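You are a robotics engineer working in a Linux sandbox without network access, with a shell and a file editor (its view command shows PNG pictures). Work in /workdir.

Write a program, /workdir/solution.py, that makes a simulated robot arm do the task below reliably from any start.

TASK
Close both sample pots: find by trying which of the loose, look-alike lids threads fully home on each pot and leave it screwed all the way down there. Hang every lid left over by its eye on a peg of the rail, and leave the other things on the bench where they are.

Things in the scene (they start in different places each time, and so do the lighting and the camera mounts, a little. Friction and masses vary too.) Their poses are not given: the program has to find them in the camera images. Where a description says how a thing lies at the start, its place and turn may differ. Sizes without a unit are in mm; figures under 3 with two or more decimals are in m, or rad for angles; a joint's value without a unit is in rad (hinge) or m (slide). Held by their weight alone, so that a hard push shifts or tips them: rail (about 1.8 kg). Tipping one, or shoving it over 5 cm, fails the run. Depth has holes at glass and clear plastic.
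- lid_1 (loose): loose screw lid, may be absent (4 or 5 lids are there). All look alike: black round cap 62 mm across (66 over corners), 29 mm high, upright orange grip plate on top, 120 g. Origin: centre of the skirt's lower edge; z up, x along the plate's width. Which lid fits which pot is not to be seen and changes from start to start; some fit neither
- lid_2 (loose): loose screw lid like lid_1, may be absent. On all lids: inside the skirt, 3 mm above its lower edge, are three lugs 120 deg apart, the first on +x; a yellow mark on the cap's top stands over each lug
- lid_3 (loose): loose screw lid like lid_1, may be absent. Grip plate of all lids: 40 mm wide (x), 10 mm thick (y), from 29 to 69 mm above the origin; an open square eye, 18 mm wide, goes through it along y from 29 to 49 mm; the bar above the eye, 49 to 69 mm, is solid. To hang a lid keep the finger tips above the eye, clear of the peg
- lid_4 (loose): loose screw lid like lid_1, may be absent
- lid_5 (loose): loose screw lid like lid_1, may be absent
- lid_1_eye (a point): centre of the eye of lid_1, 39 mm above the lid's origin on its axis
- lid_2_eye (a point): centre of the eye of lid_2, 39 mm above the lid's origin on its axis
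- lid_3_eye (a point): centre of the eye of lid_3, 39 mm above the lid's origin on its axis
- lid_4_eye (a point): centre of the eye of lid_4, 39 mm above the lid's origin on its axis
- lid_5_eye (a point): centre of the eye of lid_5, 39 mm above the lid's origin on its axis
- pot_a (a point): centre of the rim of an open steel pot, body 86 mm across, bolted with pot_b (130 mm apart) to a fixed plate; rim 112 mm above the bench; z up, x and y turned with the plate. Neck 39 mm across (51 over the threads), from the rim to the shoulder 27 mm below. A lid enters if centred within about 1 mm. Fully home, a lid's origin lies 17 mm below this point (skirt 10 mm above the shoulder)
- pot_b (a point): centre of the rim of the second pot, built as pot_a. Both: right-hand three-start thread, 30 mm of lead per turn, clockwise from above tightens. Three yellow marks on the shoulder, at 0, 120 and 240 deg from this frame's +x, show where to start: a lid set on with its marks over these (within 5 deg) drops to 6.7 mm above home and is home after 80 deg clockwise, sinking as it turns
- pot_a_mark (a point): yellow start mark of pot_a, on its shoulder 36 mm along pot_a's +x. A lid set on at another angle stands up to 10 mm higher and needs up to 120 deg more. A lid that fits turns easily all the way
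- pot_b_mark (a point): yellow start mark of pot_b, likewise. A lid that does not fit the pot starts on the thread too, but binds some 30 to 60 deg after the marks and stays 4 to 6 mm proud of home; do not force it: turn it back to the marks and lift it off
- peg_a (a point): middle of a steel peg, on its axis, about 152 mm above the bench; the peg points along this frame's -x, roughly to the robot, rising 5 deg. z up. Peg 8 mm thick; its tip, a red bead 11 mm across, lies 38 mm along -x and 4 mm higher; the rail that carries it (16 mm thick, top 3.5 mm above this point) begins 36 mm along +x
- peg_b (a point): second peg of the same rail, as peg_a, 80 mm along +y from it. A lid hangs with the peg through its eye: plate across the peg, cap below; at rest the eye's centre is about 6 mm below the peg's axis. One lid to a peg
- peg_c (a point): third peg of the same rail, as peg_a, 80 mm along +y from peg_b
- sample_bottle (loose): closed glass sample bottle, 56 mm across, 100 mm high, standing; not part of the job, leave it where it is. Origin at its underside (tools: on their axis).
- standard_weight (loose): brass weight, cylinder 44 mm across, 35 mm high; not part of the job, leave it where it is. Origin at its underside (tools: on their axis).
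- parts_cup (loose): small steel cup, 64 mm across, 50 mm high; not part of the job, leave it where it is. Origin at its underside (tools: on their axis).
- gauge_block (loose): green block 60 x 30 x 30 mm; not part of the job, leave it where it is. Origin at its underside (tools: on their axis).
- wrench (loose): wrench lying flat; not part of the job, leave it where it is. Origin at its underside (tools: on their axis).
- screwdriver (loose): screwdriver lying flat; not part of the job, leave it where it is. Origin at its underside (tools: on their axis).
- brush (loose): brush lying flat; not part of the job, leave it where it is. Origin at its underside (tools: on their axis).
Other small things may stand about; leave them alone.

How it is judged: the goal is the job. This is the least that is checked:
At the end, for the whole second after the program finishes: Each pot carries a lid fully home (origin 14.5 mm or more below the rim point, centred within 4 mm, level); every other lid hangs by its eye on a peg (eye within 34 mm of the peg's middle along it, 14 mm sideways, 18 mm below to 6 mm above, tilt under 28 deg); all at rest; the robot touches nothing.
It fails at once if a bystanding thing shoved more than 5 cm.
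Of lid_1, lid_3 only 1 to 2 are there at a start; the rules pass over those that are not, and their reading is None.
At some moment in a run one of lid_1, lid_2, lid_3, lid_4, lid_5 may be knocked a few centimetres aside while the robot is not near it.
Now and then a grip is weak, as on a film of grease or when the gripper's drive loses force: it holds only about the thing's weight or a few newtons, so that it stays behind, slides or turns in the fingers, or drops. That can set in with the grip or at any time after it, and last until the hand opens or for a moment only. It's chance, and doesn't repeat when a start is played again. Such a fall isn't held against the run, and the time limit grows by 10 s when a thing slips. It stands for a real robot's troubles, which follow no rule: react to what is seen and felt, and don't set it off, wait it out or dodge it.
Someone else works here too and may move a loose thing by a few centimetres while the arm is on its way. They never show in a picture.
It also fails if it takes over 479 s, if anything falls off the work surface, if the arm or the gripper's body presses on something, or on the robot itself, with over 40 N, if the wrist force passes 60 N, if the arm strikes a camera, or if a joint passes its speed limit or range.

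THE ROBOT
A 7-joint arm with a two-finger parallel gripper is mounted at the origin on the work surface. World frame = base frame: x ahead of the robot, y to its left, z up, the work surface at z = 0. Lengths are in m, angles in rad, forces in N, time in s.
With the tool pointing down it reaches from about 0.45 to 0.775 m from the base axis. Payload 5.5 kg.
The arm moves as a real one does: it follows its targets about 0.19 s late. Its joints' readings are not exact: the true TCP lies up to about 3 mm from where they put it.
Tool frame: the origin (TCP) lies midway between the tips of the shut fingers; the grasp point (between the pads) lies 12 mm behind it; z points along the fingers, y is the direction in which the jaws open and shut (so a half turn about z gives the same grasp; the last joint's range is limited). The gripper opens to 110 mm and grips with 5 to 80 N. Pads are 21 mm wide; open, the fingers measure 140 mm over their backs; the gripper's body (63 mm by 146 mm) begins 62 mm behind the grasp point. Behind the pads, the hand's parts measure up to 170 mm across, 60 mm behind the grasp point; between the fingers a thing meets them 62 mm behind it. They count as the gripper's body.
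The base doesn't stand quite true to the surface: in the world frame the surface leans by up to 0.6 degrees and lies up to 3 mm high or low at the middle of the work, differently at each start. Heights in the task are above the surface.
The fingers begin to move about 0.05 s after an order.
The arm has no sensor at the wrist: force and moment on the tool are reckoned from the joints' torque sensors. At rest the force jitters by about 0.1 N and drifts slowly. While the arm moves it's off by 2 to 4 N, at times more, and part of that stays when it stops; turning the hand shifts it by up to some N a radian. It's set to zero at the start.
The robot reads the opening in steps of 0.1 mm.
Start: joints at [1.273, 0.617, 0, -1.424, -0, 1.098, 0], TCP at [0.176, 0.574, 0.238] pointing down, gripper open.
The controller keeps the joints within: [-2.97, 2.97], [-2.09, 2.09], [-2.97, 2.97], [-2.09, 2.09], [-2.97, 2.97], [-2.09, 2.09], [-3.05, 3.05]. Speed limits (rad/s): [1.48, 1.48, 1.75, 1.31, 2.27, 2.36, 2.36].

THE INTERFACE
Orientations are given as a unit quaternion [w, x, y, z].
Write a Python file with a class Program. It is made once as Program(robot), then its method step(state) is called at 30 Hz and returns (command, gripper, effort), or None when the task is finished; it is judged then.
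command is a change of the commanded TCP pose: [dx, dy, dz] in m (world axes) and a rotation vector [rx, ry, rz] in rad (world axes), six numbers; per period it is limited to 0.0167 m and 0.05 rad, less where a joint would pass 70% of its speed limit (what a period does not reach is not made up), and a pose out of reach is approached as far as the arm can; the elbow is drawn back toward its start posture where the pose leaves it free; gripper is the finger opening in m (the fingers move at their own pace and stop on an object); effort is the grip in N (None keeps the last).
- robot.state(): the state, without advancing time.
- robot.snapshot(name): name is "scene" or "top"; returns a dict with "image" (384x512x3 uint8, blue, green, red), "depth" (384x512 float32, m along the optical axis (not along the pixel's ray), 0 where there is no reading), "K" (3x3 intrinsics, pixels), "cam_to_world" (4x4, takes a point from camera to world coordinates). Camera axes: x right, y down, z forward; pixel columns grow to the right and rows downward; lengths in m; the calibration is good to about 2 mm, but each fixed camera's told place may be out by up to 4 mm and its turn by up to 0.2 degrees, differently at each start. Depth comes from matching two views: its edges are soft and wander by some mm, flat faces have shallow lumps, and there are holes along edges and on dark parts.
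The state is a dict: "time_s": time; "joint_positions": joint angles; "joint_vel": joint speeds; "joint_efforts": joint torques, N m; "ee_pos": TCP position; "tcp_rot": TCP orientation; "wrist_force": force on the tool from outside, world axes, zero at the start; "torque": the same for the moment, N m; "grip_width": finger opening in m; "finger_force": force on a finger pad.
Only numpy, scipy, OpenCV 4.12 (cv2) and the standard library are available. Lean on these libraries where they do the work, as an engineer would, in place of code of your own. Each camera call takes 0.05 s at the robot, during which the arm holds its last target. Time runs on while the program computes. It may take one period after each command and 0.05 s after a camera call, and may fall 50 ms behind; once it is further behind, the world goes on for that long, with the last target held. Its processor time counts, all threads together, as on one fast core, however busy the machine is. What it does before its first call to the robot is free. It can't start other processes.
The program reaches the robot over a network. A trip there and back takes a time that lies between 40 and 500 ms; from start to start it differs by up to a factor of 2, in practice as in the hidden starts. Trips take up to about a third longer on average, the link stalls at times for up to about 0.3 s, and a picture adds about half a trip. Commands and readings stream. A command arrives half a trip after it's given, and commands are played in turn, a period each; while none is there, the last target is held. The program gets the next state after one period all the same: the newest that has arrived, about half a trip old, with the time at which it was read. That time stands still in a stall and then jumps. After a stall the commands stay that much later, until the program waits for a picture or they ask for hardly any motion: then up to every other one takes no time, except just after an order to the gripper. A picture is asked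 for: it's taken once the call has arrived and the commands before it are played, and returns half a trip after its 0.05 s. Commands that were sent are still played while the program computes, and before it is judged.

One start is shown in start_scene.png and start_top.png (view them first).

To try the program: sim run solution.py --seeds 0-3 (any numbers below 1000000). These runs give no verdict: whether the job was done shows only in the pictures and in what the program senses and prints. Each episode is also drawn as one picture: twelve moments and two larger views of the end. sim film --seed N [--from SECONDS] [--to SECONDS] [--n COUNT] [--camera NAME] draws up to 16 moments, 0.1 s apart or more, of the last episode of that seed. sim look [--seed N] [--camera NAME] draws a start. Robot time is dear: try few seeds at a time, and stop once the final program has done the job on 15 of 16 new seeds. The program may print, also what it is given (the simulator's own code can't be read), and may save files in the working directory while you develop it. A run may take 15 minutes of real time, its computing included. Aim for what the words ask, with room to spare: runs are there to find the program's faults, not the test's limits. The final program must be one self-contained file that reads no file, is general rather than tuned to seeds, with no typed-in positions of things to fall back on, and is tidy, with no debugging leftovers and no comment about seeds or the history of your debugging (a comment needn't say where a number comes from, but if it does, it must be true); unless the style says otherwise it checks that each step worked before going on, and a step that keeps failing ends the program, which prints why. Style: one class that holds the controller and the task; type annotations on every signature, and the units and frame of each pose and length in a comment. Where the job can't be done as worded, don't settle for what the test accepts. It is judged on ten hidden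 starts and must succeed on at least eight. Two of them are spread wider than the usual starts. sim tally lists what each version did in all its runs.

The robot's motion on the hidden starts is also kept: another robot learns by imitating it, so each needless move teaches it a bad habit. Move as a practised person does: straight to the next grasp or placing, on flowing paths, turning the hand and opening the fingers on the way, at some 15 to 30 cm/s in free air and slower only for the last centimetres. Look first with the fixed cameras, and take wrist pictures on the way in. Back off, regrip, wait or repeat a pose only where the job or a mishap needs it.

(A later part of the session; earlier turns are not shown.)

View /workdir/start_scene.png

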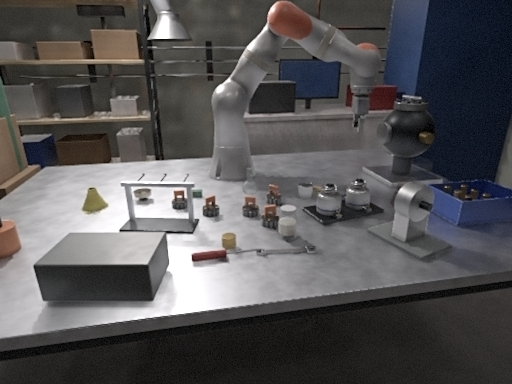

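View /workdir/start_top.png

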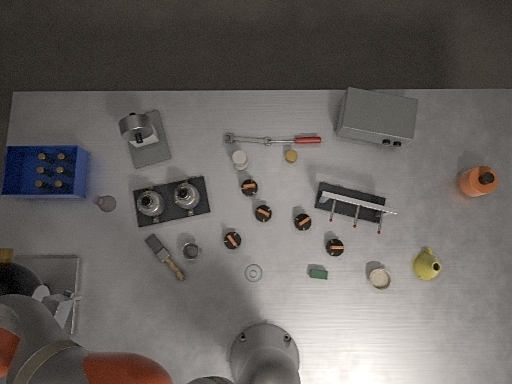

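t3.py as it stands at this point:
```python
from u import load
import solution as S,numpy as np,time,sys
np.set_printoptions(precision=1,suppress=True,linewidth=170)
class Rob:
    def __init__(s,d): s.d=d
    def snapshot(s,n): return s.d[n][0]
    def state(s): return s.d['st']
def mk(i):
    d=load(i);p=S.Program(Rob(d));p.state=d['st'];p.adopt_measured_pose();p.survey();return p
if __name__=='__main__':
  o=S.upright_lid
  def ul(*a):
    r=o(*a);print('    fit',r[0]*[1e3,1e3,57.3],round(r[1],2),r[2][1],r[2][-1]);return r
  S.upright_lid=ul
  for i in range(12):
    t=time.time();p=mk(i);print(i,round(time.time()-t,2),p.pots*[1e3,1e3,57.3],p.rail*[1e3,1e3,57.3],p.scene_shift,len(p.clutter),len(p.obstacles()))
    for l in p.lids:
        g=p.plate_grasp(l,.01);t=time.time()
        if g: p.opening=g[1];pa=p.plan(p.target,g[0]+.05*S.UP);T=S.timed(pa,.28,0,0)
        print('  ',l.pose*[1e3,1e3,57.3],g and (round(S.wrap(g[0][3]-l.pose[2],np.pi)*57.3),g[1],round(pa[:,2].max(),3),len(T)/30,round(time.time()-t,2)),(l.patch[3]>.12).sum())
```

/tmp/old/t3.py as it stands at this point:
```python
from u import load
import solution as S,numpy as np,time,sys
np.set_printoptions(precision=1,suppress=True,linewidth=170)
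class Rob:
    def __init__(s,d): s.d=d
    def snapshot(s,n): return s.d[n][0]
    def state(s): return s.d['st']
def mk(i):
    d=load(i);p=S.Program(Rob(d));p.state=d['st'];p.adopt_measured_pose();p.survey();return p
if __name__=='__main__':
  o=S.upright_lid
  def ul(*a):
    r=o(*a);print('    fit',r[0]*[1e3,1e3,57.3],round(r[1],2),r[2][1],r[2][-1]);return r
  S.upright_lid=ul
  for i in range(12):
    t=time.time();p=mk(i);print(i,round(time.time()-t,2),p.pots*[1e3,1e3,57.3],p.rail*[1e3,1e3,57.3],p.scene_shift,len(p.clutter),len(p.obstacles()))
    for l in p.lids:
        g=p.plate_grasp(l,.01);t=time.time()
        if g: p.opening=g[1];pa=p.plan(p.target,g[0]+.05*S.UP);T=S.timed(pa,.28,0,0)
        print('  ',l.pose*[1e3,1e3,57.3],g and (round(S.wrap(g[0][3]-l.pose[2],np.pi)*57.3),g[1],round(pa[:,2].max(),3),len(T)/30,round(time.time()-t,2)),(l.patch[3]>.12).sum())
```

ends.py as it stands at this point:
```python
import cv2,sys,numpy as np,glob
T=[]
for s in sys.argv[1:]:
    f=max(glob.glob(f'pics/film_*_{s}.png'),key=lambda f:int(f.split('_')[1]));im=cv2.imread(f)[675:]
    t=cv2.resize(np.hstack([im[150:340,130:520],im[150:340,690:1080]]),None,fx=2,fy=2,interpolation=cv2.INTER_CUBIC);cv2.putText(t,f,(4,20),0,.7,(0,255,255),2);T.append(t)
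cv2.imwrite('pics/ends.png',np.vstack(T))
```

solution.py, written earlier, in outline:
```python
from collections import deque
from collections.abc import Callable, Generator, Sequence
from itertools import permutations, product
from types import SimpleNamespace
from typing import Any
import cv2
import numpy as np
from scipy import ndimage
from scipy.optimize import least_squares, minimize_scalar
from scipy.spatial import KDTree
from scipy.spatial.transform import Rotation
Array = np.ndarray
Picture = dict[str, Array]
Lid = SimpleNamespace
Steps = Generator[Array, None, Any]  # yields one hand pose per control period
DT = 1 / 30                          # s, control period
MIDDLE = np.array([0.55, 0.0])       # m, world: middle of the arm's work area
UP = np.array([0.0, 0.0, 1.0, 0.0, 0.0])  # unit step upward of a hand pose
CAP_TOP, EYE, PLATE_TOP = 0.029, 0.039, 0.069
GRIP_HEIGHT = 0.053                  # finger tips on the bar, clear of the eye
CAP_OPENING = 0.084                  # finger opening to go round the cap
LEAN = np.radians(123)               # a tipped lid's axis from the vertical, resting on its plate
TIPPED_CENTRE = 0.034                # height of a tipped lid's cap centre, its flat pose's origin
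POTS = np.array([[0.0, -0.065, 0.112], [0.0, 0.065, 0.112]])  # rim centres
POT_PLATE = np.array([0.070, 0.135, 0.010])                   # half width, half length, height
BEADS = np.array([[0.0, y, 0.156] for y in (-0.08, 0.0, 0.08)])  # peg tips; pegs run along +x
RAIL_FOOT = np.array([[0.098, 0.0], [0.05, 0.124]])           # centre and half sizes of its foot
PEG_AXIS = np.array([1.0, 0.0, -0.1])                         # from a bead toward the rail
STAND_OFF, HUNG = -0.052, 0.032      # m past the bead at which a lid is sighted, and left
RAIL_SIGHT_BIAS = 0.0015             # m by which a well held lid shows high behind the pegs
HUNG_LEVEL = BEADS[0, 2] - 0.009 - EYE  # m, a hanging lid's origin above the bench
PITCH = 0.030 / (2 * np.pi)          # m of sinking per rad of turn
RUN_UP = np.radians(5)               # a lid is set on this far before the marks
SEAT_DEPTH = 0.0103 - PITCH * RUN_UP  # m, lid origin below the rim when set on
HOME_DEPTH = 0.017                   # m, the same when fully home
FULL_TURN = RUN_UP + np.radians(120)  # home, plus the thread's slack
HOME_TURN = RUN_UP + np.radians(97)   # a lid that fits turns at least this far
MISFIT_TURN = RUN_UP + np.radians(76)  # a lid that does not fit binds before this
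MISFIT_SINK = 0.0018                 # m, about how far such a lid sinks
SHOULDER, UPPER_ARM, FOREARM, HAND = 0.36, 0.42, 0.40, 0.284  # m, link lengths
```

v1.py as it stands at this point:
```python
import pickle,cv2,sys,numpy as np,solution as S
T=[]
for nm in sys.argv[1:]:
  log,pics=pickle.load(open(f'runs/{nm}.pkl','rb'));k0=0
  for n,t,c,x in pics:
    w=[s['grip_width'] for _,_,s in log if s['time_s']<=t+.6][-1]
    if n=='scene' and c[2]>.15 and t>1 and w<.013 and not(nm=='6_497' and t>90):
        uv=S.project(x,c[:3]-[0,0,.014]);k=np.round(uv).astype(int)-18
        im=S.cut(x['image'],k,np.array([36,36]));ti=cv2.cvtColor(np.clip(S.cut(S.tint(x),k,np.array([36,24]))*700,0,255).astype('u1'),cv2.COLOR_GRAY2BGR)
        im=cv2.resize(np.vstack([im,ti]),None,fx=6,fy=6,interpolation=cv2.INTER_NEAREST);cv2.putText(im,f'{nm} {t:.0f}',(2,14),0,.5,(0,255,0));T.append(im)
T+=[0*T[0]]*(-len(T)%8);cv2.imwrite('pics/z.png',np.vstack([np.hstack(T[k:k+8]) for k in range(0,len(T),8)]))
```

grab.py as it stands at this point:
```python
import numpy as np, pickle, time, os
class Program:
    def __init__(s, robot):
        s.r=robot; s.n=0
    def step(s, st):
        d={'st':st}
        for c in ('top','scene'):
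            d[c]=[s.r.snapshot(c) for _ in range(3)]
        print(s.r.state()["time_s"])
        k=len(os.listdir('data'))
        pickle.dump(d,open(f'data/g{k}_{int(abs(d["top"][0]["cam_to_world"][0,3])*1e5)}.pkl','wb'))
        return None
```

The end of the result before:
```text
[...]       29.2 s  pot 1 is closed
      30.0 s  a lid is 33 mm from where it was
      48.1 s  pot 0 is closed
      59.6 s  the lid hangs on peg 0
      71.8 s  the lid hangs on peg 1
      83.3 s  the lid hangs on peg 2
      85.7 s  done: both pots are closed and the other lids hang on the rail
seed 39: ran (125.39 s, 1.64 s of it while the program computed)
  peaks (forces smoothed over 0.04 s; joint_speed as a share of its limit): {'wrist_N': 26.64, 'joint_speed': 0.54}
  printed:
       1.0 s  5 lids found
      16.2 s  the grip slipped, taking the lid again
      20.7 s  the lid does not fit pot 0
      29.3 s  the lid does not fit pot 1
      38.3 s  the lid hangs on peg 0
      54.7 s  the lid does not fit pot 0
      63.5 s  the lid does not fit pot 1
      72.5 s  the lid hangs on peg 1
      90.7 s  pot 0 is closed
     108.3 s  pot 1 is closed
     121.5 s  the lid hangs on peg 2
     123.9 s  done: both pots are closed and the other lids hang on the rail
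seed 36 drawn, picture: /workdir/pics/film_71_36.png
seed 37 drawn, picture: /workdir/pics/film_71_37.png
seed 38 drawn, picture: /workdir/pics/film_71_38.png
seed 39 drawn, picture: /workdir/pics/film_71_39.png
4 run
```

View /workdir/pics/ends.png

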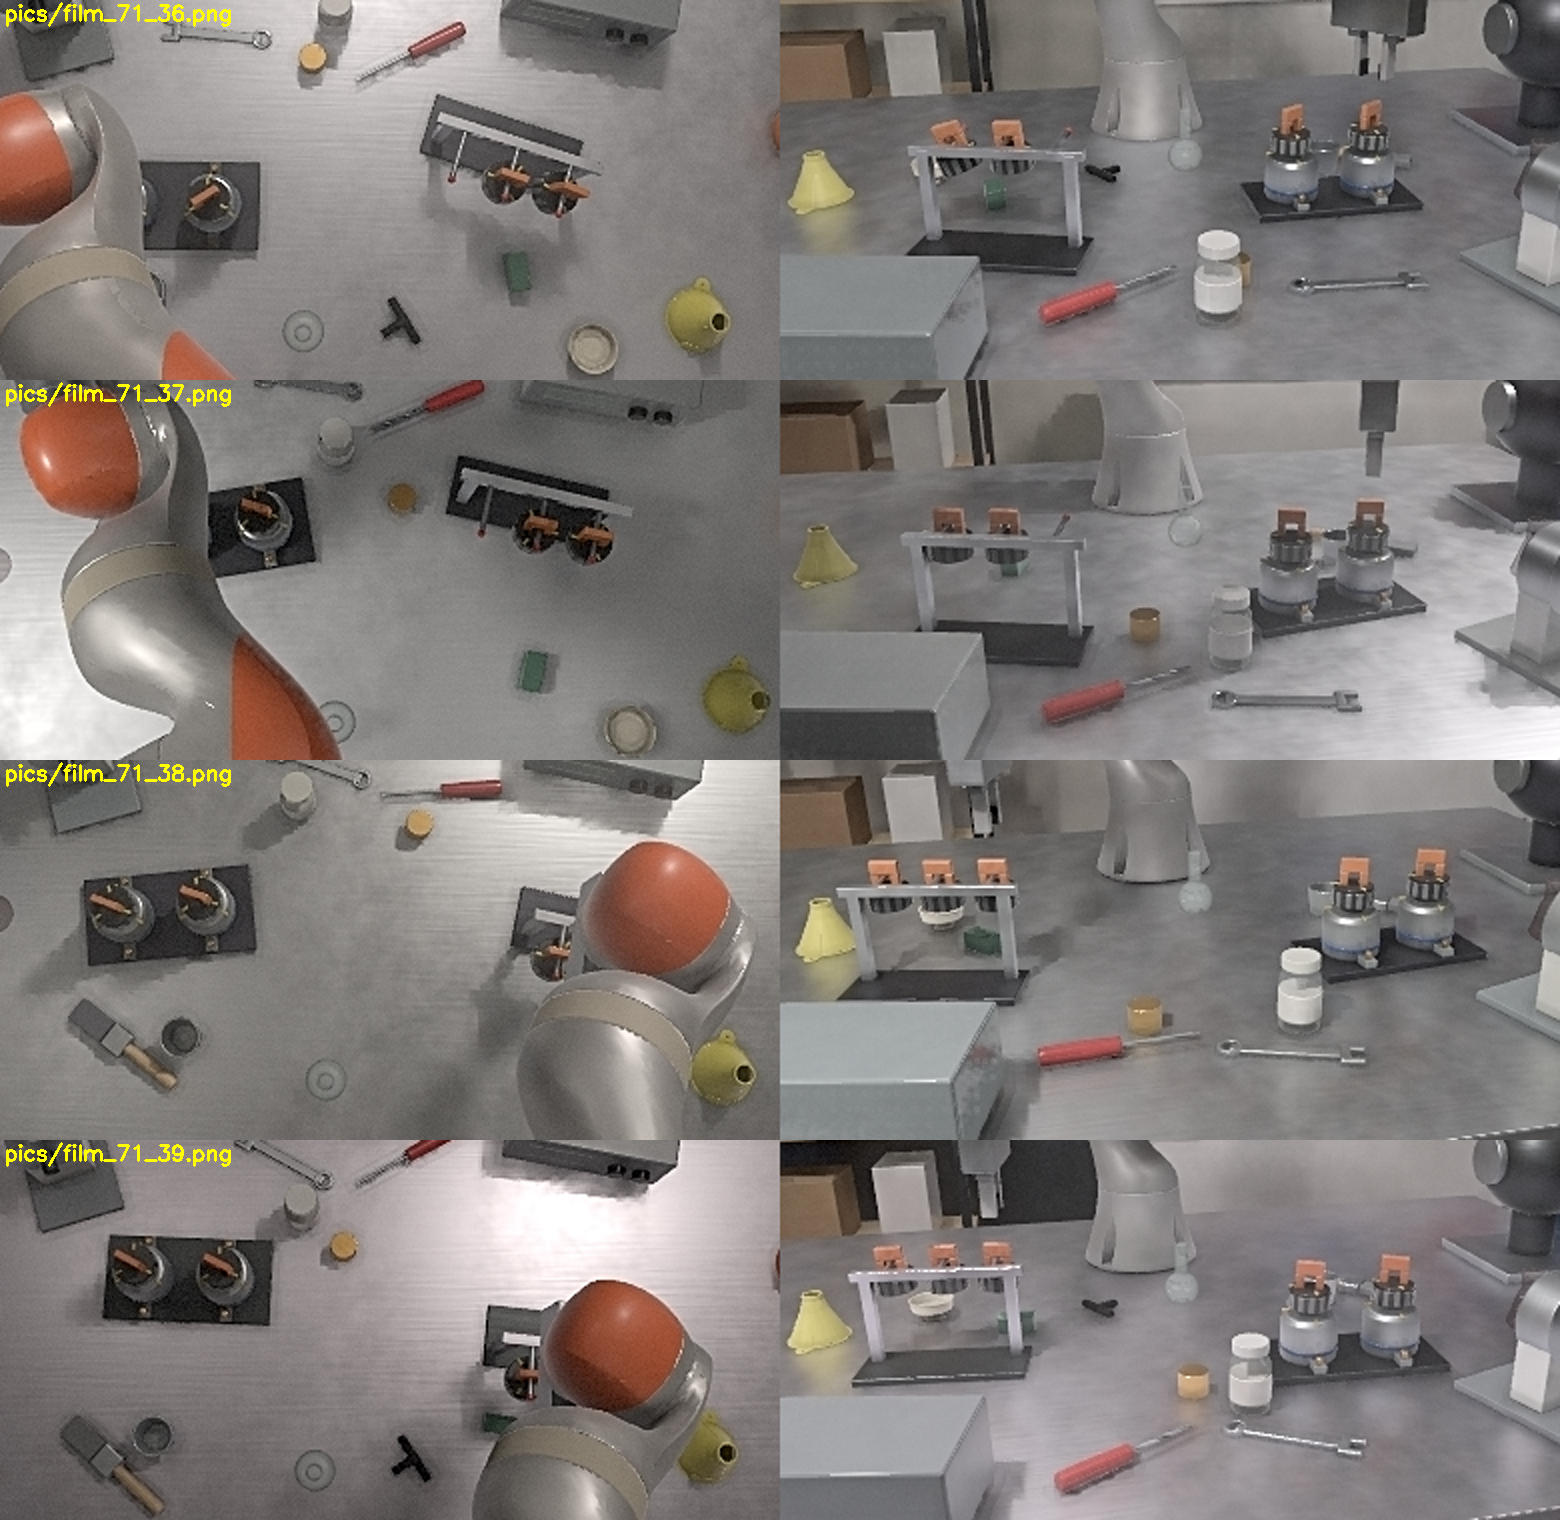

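```bash
cd /workdir && sed -i "s/k=len(os.listdir('data'))/k=36/" grab.py && sim run grab.py --seeds 36 | tail -1; cat > t29.py <<'EOF'
from t3 import *
from solution import *
from scipy.optimize import differential_evolution
p=mk(36);im=cv2.imread('pics/film_71_36.png')[675:]
V=[]
for pic,half in ((p.first_top,im[:,:600]),(p.first_scene,im[:,600:])):
    K=pic['K'].copy();s=600/512;K[:2]*=s;K[:2,2]+=(s-1)/2
    V.append(dict(pic,K=K,image=np.ascontiguousarray(half)))
def parts(x,peg):
    R=Rotation.from_euler('ZXY',[np.pi/2+x[0],x[1],x[2]])
    f=lambda P:place(p.bench,p.rail,R.apply(P-[0,0,EYE])+[HUNG+x[3]/50,BEADS[peg,1]+x[4]/50,HUNG_LEVEL+EYE+x[5]/50])
    return f,R
out=[]
for peg in (0,1):
    W=[window(v,place(p.bench,p.rail,np.array([[HUNG,BEADS[peg,1],.15]])),17) for v in V]
    def layers(x):
        f,R=parts(x,peg);return [[f(CAP)],[f(q) for q in PLATE_PARTS],[place(p.bench,p.rail,BAR)]]
    def misfit(x):
        E=[]
        for k,(v,(c,z)) in enumerate(zip(V,W)):
            sh=draw(v,layers(x),c-(x[6:8] if k else 0),z,.7).reshape(-1,4)
            img=cut(v['image'],c,z).astype(float);t=cut(tint(v),c,z).ravel()*200
            E.append(sh@np.linalg.lstsq(sh,t,rcond=None)[0]-t)
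            b=img.mean(2).ravel();E.append(.5*(sh@np.linalg.lstsq(sh,b,rcond=None)[0]-b))
        return np.concatenate(E+[30*(x[6:8]-p.rail_shift*600/512)])
    fits=[least_squares(misfit,np.r_[y,0,r,0,0,0,p.rail_shift],diff_step=None,x_scale=.1,jac=lambda x:np.column_stack([(misfit(x+d)-misfit(x-d))/.04 for d in np.eye(8)*.02]),max_nfev=25) for y in (-.4,0,.4) for r in (-.3,.3)]
    for f in sorted(fits,key=lambda f:f.cost)[:3]:
        x=f.x;print(peg,round(f.cost),'yaw,pitch,roll',np.degrees(x[:3]),'tilt',np.degrees(np.arccos(parts(x,peg)[1].apply([0,0,1])[2])).round(1),'mm',x[3:6]*20)
    x=min(fits,key=lambda f:f.cost).x;row=[]
    for k,(v,(c,z)) in enumerate(zip(V,W)):
        t=cv2.resize(cut(v['image'],c,z),None,fx=10,fy=10,interpolation=cv2.INTER_CUBIC)
        for q in layers(x)[0]+layers(x)[1]:
            cv2.polylines(t,[cv2.convexHull(((project(v,q)+(x[6:8] if k else 0)-c+.5)*10).astype(np.int32))],True,(0,255,0),1)
        row.append(t[:350,:350])
    out.append(np.hstack(row))
cv2.imwrite('pics/z.png',np.hstack(out))
EOF
python3 t29.py
```

View /workdir/pics/z.png

```text
1 run
   0.0 s  4 lids found
0 282714 yaw,pitch,roll [ -3.2   6.4 -17.6] tilt 18.7 mm [-4.   3.7 -7.3]
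0 282716 yaw,pitch,roll [ -3.2   6.4 -17.7] tilt 18.8 mm [-4.   3.7 -7.3]
0 282726 yaw,pitch,roll [ -3.1   6.4 -17.7] tilt 18.8 mm [-4.   3.7 -7.2]
1 471838 yaw,pitch,roll [-6.2  2.4  3. ] tilt 3.8 mm [-10.6   1.9  -5.6]
1 471838 yaw,pitch,roll [-6.2  2.4  3. ] tilt 3.8 mm [-10.6   1.9  -5.6]
1 471838 yaw,pitch,roll [-6.2  2.4  3. ] tilt 3.8 mm [-10.6   2.   -5.6]
```

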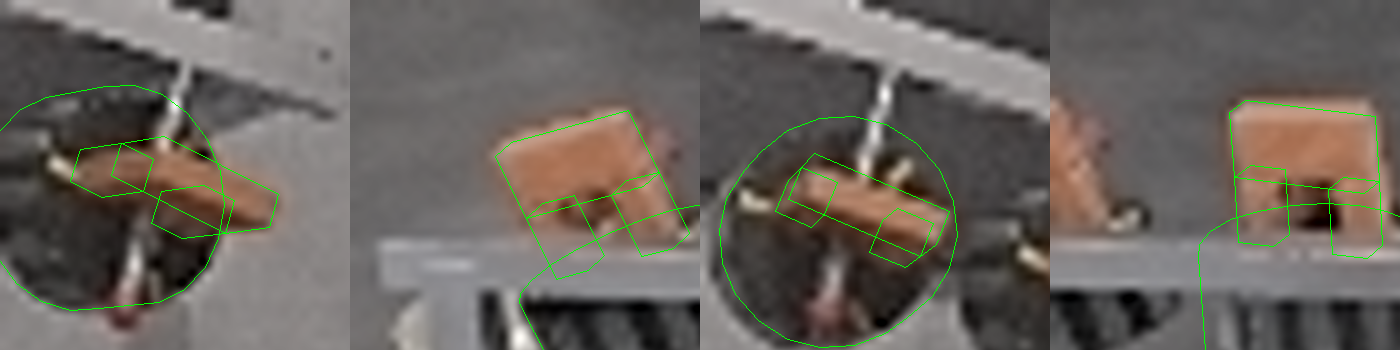

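```bash
cd /workdir && sim run solution.py --seeds 40-43 && python3 ends.py 40 41 42 43
```

View /workdir/pics/ends.png

```text
seed 40: ran (105.26 s, 1.15 s of it while the program computed)
  peaks (forces smoothed over 0.04 s; joint_speed as a share of its limit): {'wrist_N': 25.38, 'joint_speed': 0.55}; upsets: ['lid_4 knocked at 20.8 s']
  printed:
       0.9 s  4 lids found
      17.0 s  the lid does not fit pot 0
      25.7 s  the lid does not fit pot 1
      33.3 s  the lid hangs on peg 0
      34.1 s  a lid is 64 mm from where it was
      49.8 s  the lid does not fit pot 0
      60.2 s  pot 1 is closed
      76.2 s  the lid does not fit pot 0
      83.2 s  the lid hangs on peg 1
     101.3 s  pot 0 is closed
     103.8 s  done: both pots are closed and the other lids hang on the rail
seed 41: ran (276.28 s, 4.48 s of it while the program computed)
  peaks (forces smoothed over 0.04 s; joint_speed as a share of its limit): {'wrist_N': 27.82, 'joint_speed': 0.54}; upsets: ['lid_1 was moved 15 mm at 4.8 s']
  printed:
       1.0 s  3 lids found
       6.0 s  mishap: the lid has been moved
       9.4 s  a lid is 15 mm from where it was
      26.8 s  the lid does not fit pot 0
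      35.9 s  the lid does not fit pot 1
      45.1 s  the lid hangs on peg 0
      62.9 s  the lid does not fit pot 0
      74.2 s  pot 1 is closed
      92.8 s  the lid does not fit pot 0
      92.8 s  mishap: a lid that is needed for a pot seemed not to fit
      98.9 s  a lid is 6 mm from where it was
     115.7 s  the lid does not fit pot 0
     115.7 s  mishap: a lid that is needed for a pot seemed not to fit
     138.0 s  the lid does not fit pot 0
     138.0 s  mishap: a lid that is needed for a pot seemed not to fit
     160.6 s  the lid does not fit pot 0
     160.6 s  mishap: a lid that is needed for a pot seemed not to fit
     183.2 s  the lid does not fit pot 0
     183.2 s  mishap: a lid that is needed for a pot seemed not to fit
     205.8 s  the lid does not fit pot 0
     205.8 s  mishap: a lid that is needed for a pot seemed not to fit
     228.5 s  the lid does not fit pot 0
     228.5 s  mishap: a lid that is needed for a pot seemed not to fit
     251.6 s  the lid does not fit pot 0
     251.6 s  mishap: a lid that is needed for a pot seemed not to fit
     274.6 s  the lid does not fit pot 0
     274.6 s  mishap: a lid that is needed for a pot seemed not to fit
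     274.6 s  giving up: steps keep failing
seed 42: ran (135.81 s, 2.49 s of it while the program computed)
  peaks (forces smoothed over 0.04 s; joint_speed as a share of its limit): {'wrist_N': 25.9, 'joint_speed': 0.51}; upsets: ['lid_2 knocked at 36.7 s']
  printed:
       0.7 s  5 lids found
      15.6 s  the lid does not fit pot 0
      23.5 s  the lid does not fit pot 1
      32.0 s  the lid hangs on peg 0
      46.4 s  the lid does not fit pot 0
      54.9 s  the lid does not fit pot 1
      62.4 s  the lid hangs on peg 2
      62.9 s  a lid is 68 mm from where it was
      75.4 s  the grip slipped, taking the lid again
      77.4 s  mishap: the lid slipped while it was turned
      80.6 s  a lid is 5 mm from where it was
      95.6 s  pot 0 is closed
     113.3 s  pot 1 is closed
     114.0 s  pulling a lid out of a tight place
     132.2 s  the lid hangs on peg 1
     134.4 s  done: both pots are closed and the other lids hang on the rail
seed 43: ran (99.73 s, 2.31 s of it while the program computed)
  peaks (forces smoothed over 0.04 s; joint_speed as a share of its limit): {'wrist_N': 23.62, 'joint_speed': 0.54}; upsets: ['lid_4 knocked at 40.0 s']
  printed:
       1.2 s  5 lids found
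      19.7 s  pot 0 is closed
      37.8 s  the lid does not fit pot 1
      46.8 s  the lid hangs on peg 0
      67.9 s  pot 1 is closed
      83.1 s  the lid hangs on peg 1
      95.7 s  the lid hangs on peg 2
      98.2 s  done: both pots are closed and the other lids hang on the rail
seed 40 drawn, picture: /workdir/pics/film_76_40.png
seed 41 drawn, picture: /workdir/pics/film_76_41.png
seed 42 drawn, picture: /workdir/pics/film_76_42.png
seed 43 drawn, picture: /workdir/pics/film_76_43.png
4 run
```

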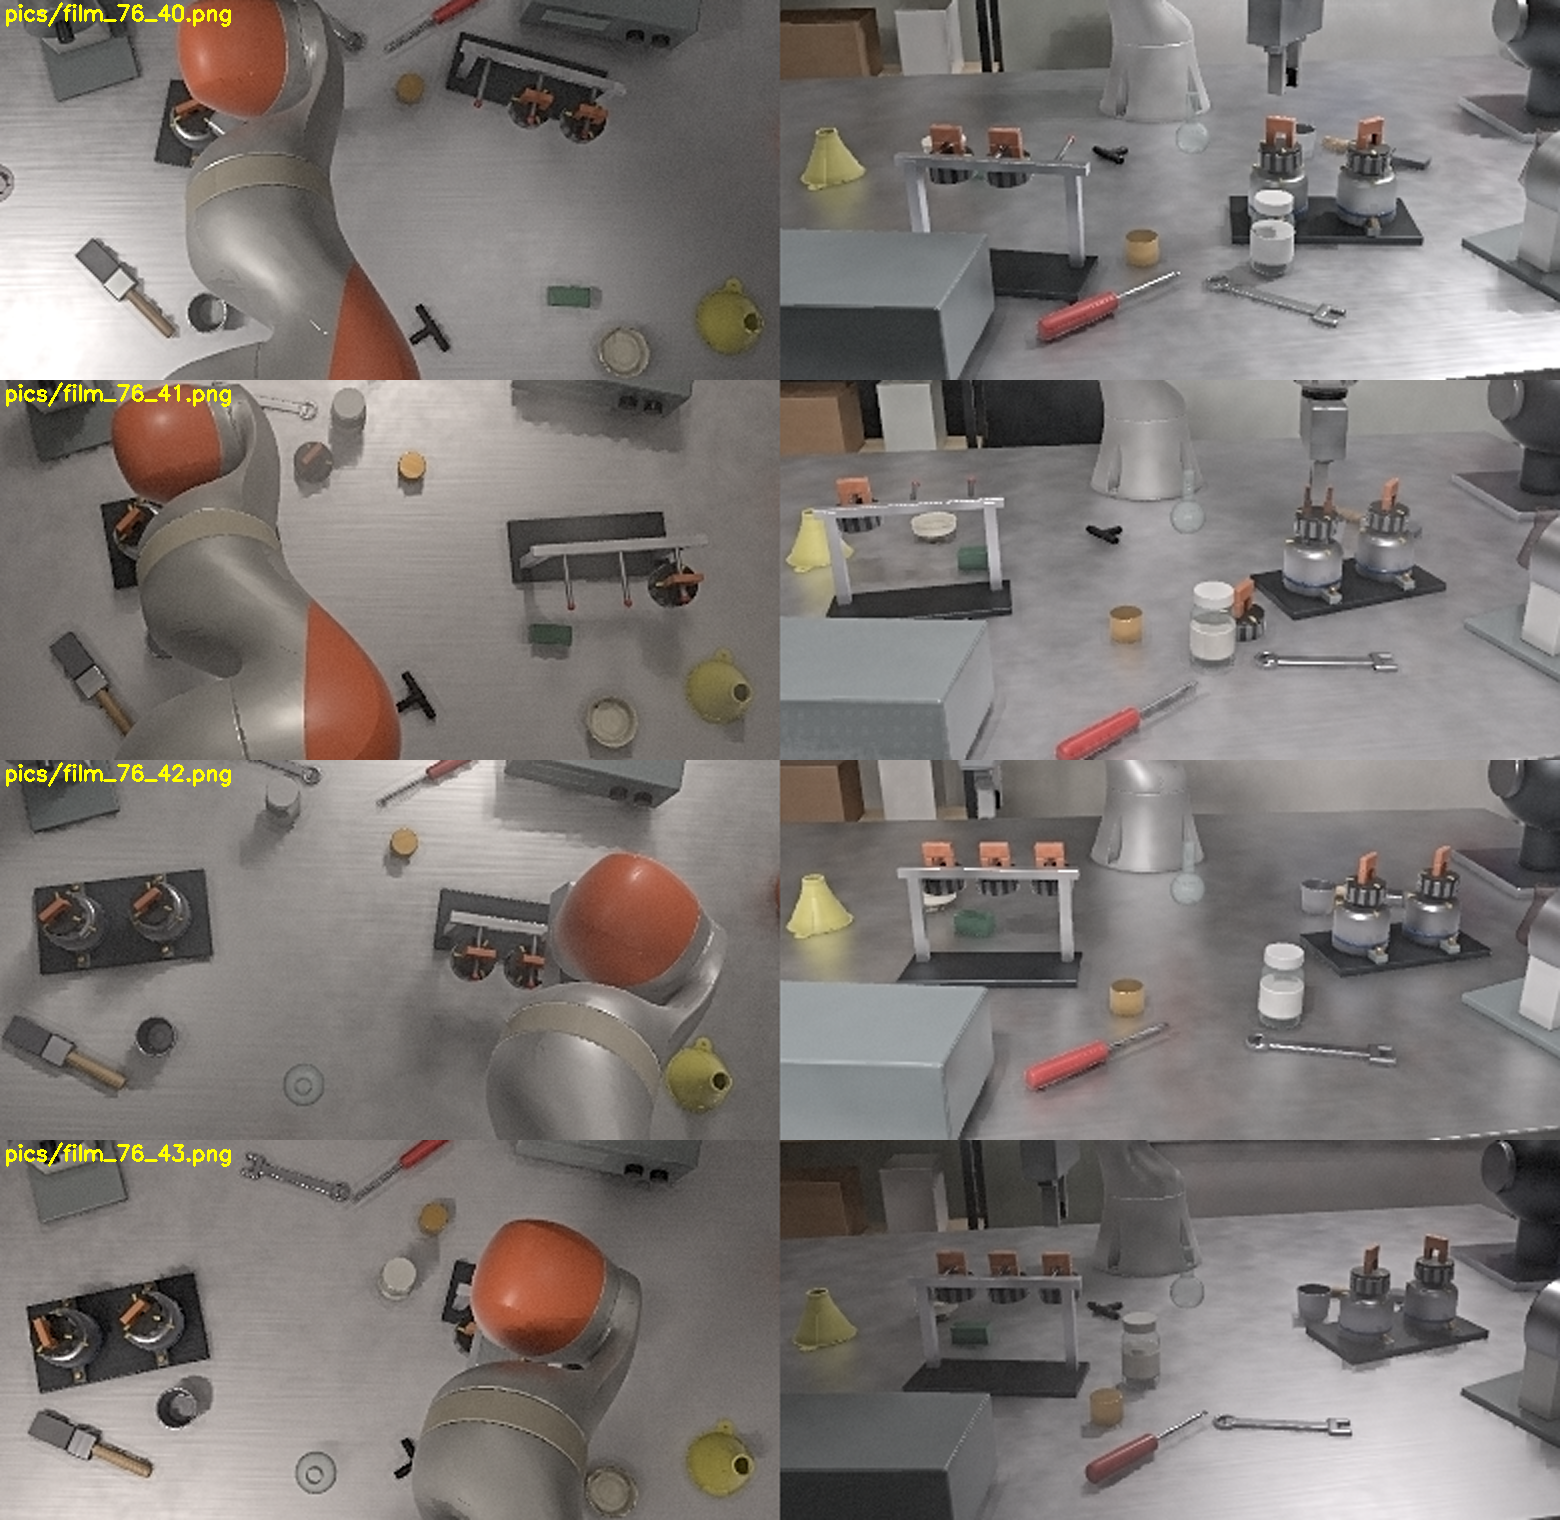

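```bash
cd /workdir && python3 - <<'EOF'
import cv2,numpy as np
from solution import *
im=cv2.resize(cv2.imread('pics/film_76_41.png')[675:,:600],(512,384),interpolation=cv2.INTER_AREA)
for name,(x,y) in dict(missed=(313,459-380),hung=(685,578-380)).items():
    c=np.round(np.array([x/2+130,y/2+150])*512/600).astype(int);w=im[c[1]-9:c[1]+10,c[0]-9:c[0]+10]
    b,g,r=w.astype(float).transpose(2,0,1);k=np.argsort(-((r-g)/r).ravel())[:20]
    print(name,'orange px',orange({'image':w}).sum(),'plate BGR',w.reshape(-1,3)[k].mean(0).round(),'(r-g)/r',((r-g)/r).ravel()[k].mean().round(2),'(r-b)/r',((r-b)/r).ravel()[k].mean().round(2),'darkest',np.percentile(r,15))
EOF
cmp solution.py final_b.py && echo same; sim tally | tail -15; awk 'length>120' solution.py | wc -l; grep -nEi 'seed|debug|open\(|pickle' solution.py; wc -l solution.py
```

```text
missed orange px 0 plate BGR [102. 111. 132.] (r-g)/r 0.16 (r-b)/r 0.23 darkest 97.0
hung orange px 117 plate BGR [21. 32. 53.] (r-g)/r 0.4 (r-b)/r 0.61 darkest 41.0
same
versions 1-5: 17 runs
version 6, dev.py: 1 runs, on seeds 0; peak wrist force 26 N, highest fall 10 mm
version 7, dev.py: 2 runs, on seeds 0-1; peak wrist force 23 N, highest fall 2 mm
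version 8, dev.py: 4 runs, on seeds 0-3; peak wrist force 38 N, highest fall 81 mm
version 9, dev.py: 8 runs, on seeds 0-7; peak wrist force 74 N, highest fall 2 mm
version 10, dev.py: 4 runs, on seeds 4,7-9; peak wrist force 39 N, highest fall 9 mm
version 11, dev.py: 4 runs, on seeds 9-12; peak wrist force 36 N, highest fall 2 mm
version 12, dev.py: 5 runs, on seeds 10,12-14,25; peak wrist force 34 N, highest fall 1 mm
version 13, inj.py: 3 runs, on seeds 0,2,5; peak wrist force 2 N, highest fall 20 mm
version 14, inj.py: 3 runs, on seeds 0,2,5; peak wrist force 3 N, highest fall 21 mm
version 15, solution.py: 8 runs, on seeds 20-27; peak wrist force 32 N, highest fall 2 mm
version 16, solution.py as it stands: 16 runs, on seeds 28-43; peak wrist force 33 N, highest fall 3 mm
version 17, grab.py: 1 runs, on seeds 36; peak wrist force 0 N, highest fall 0 mm
0
1606 solution.py
```

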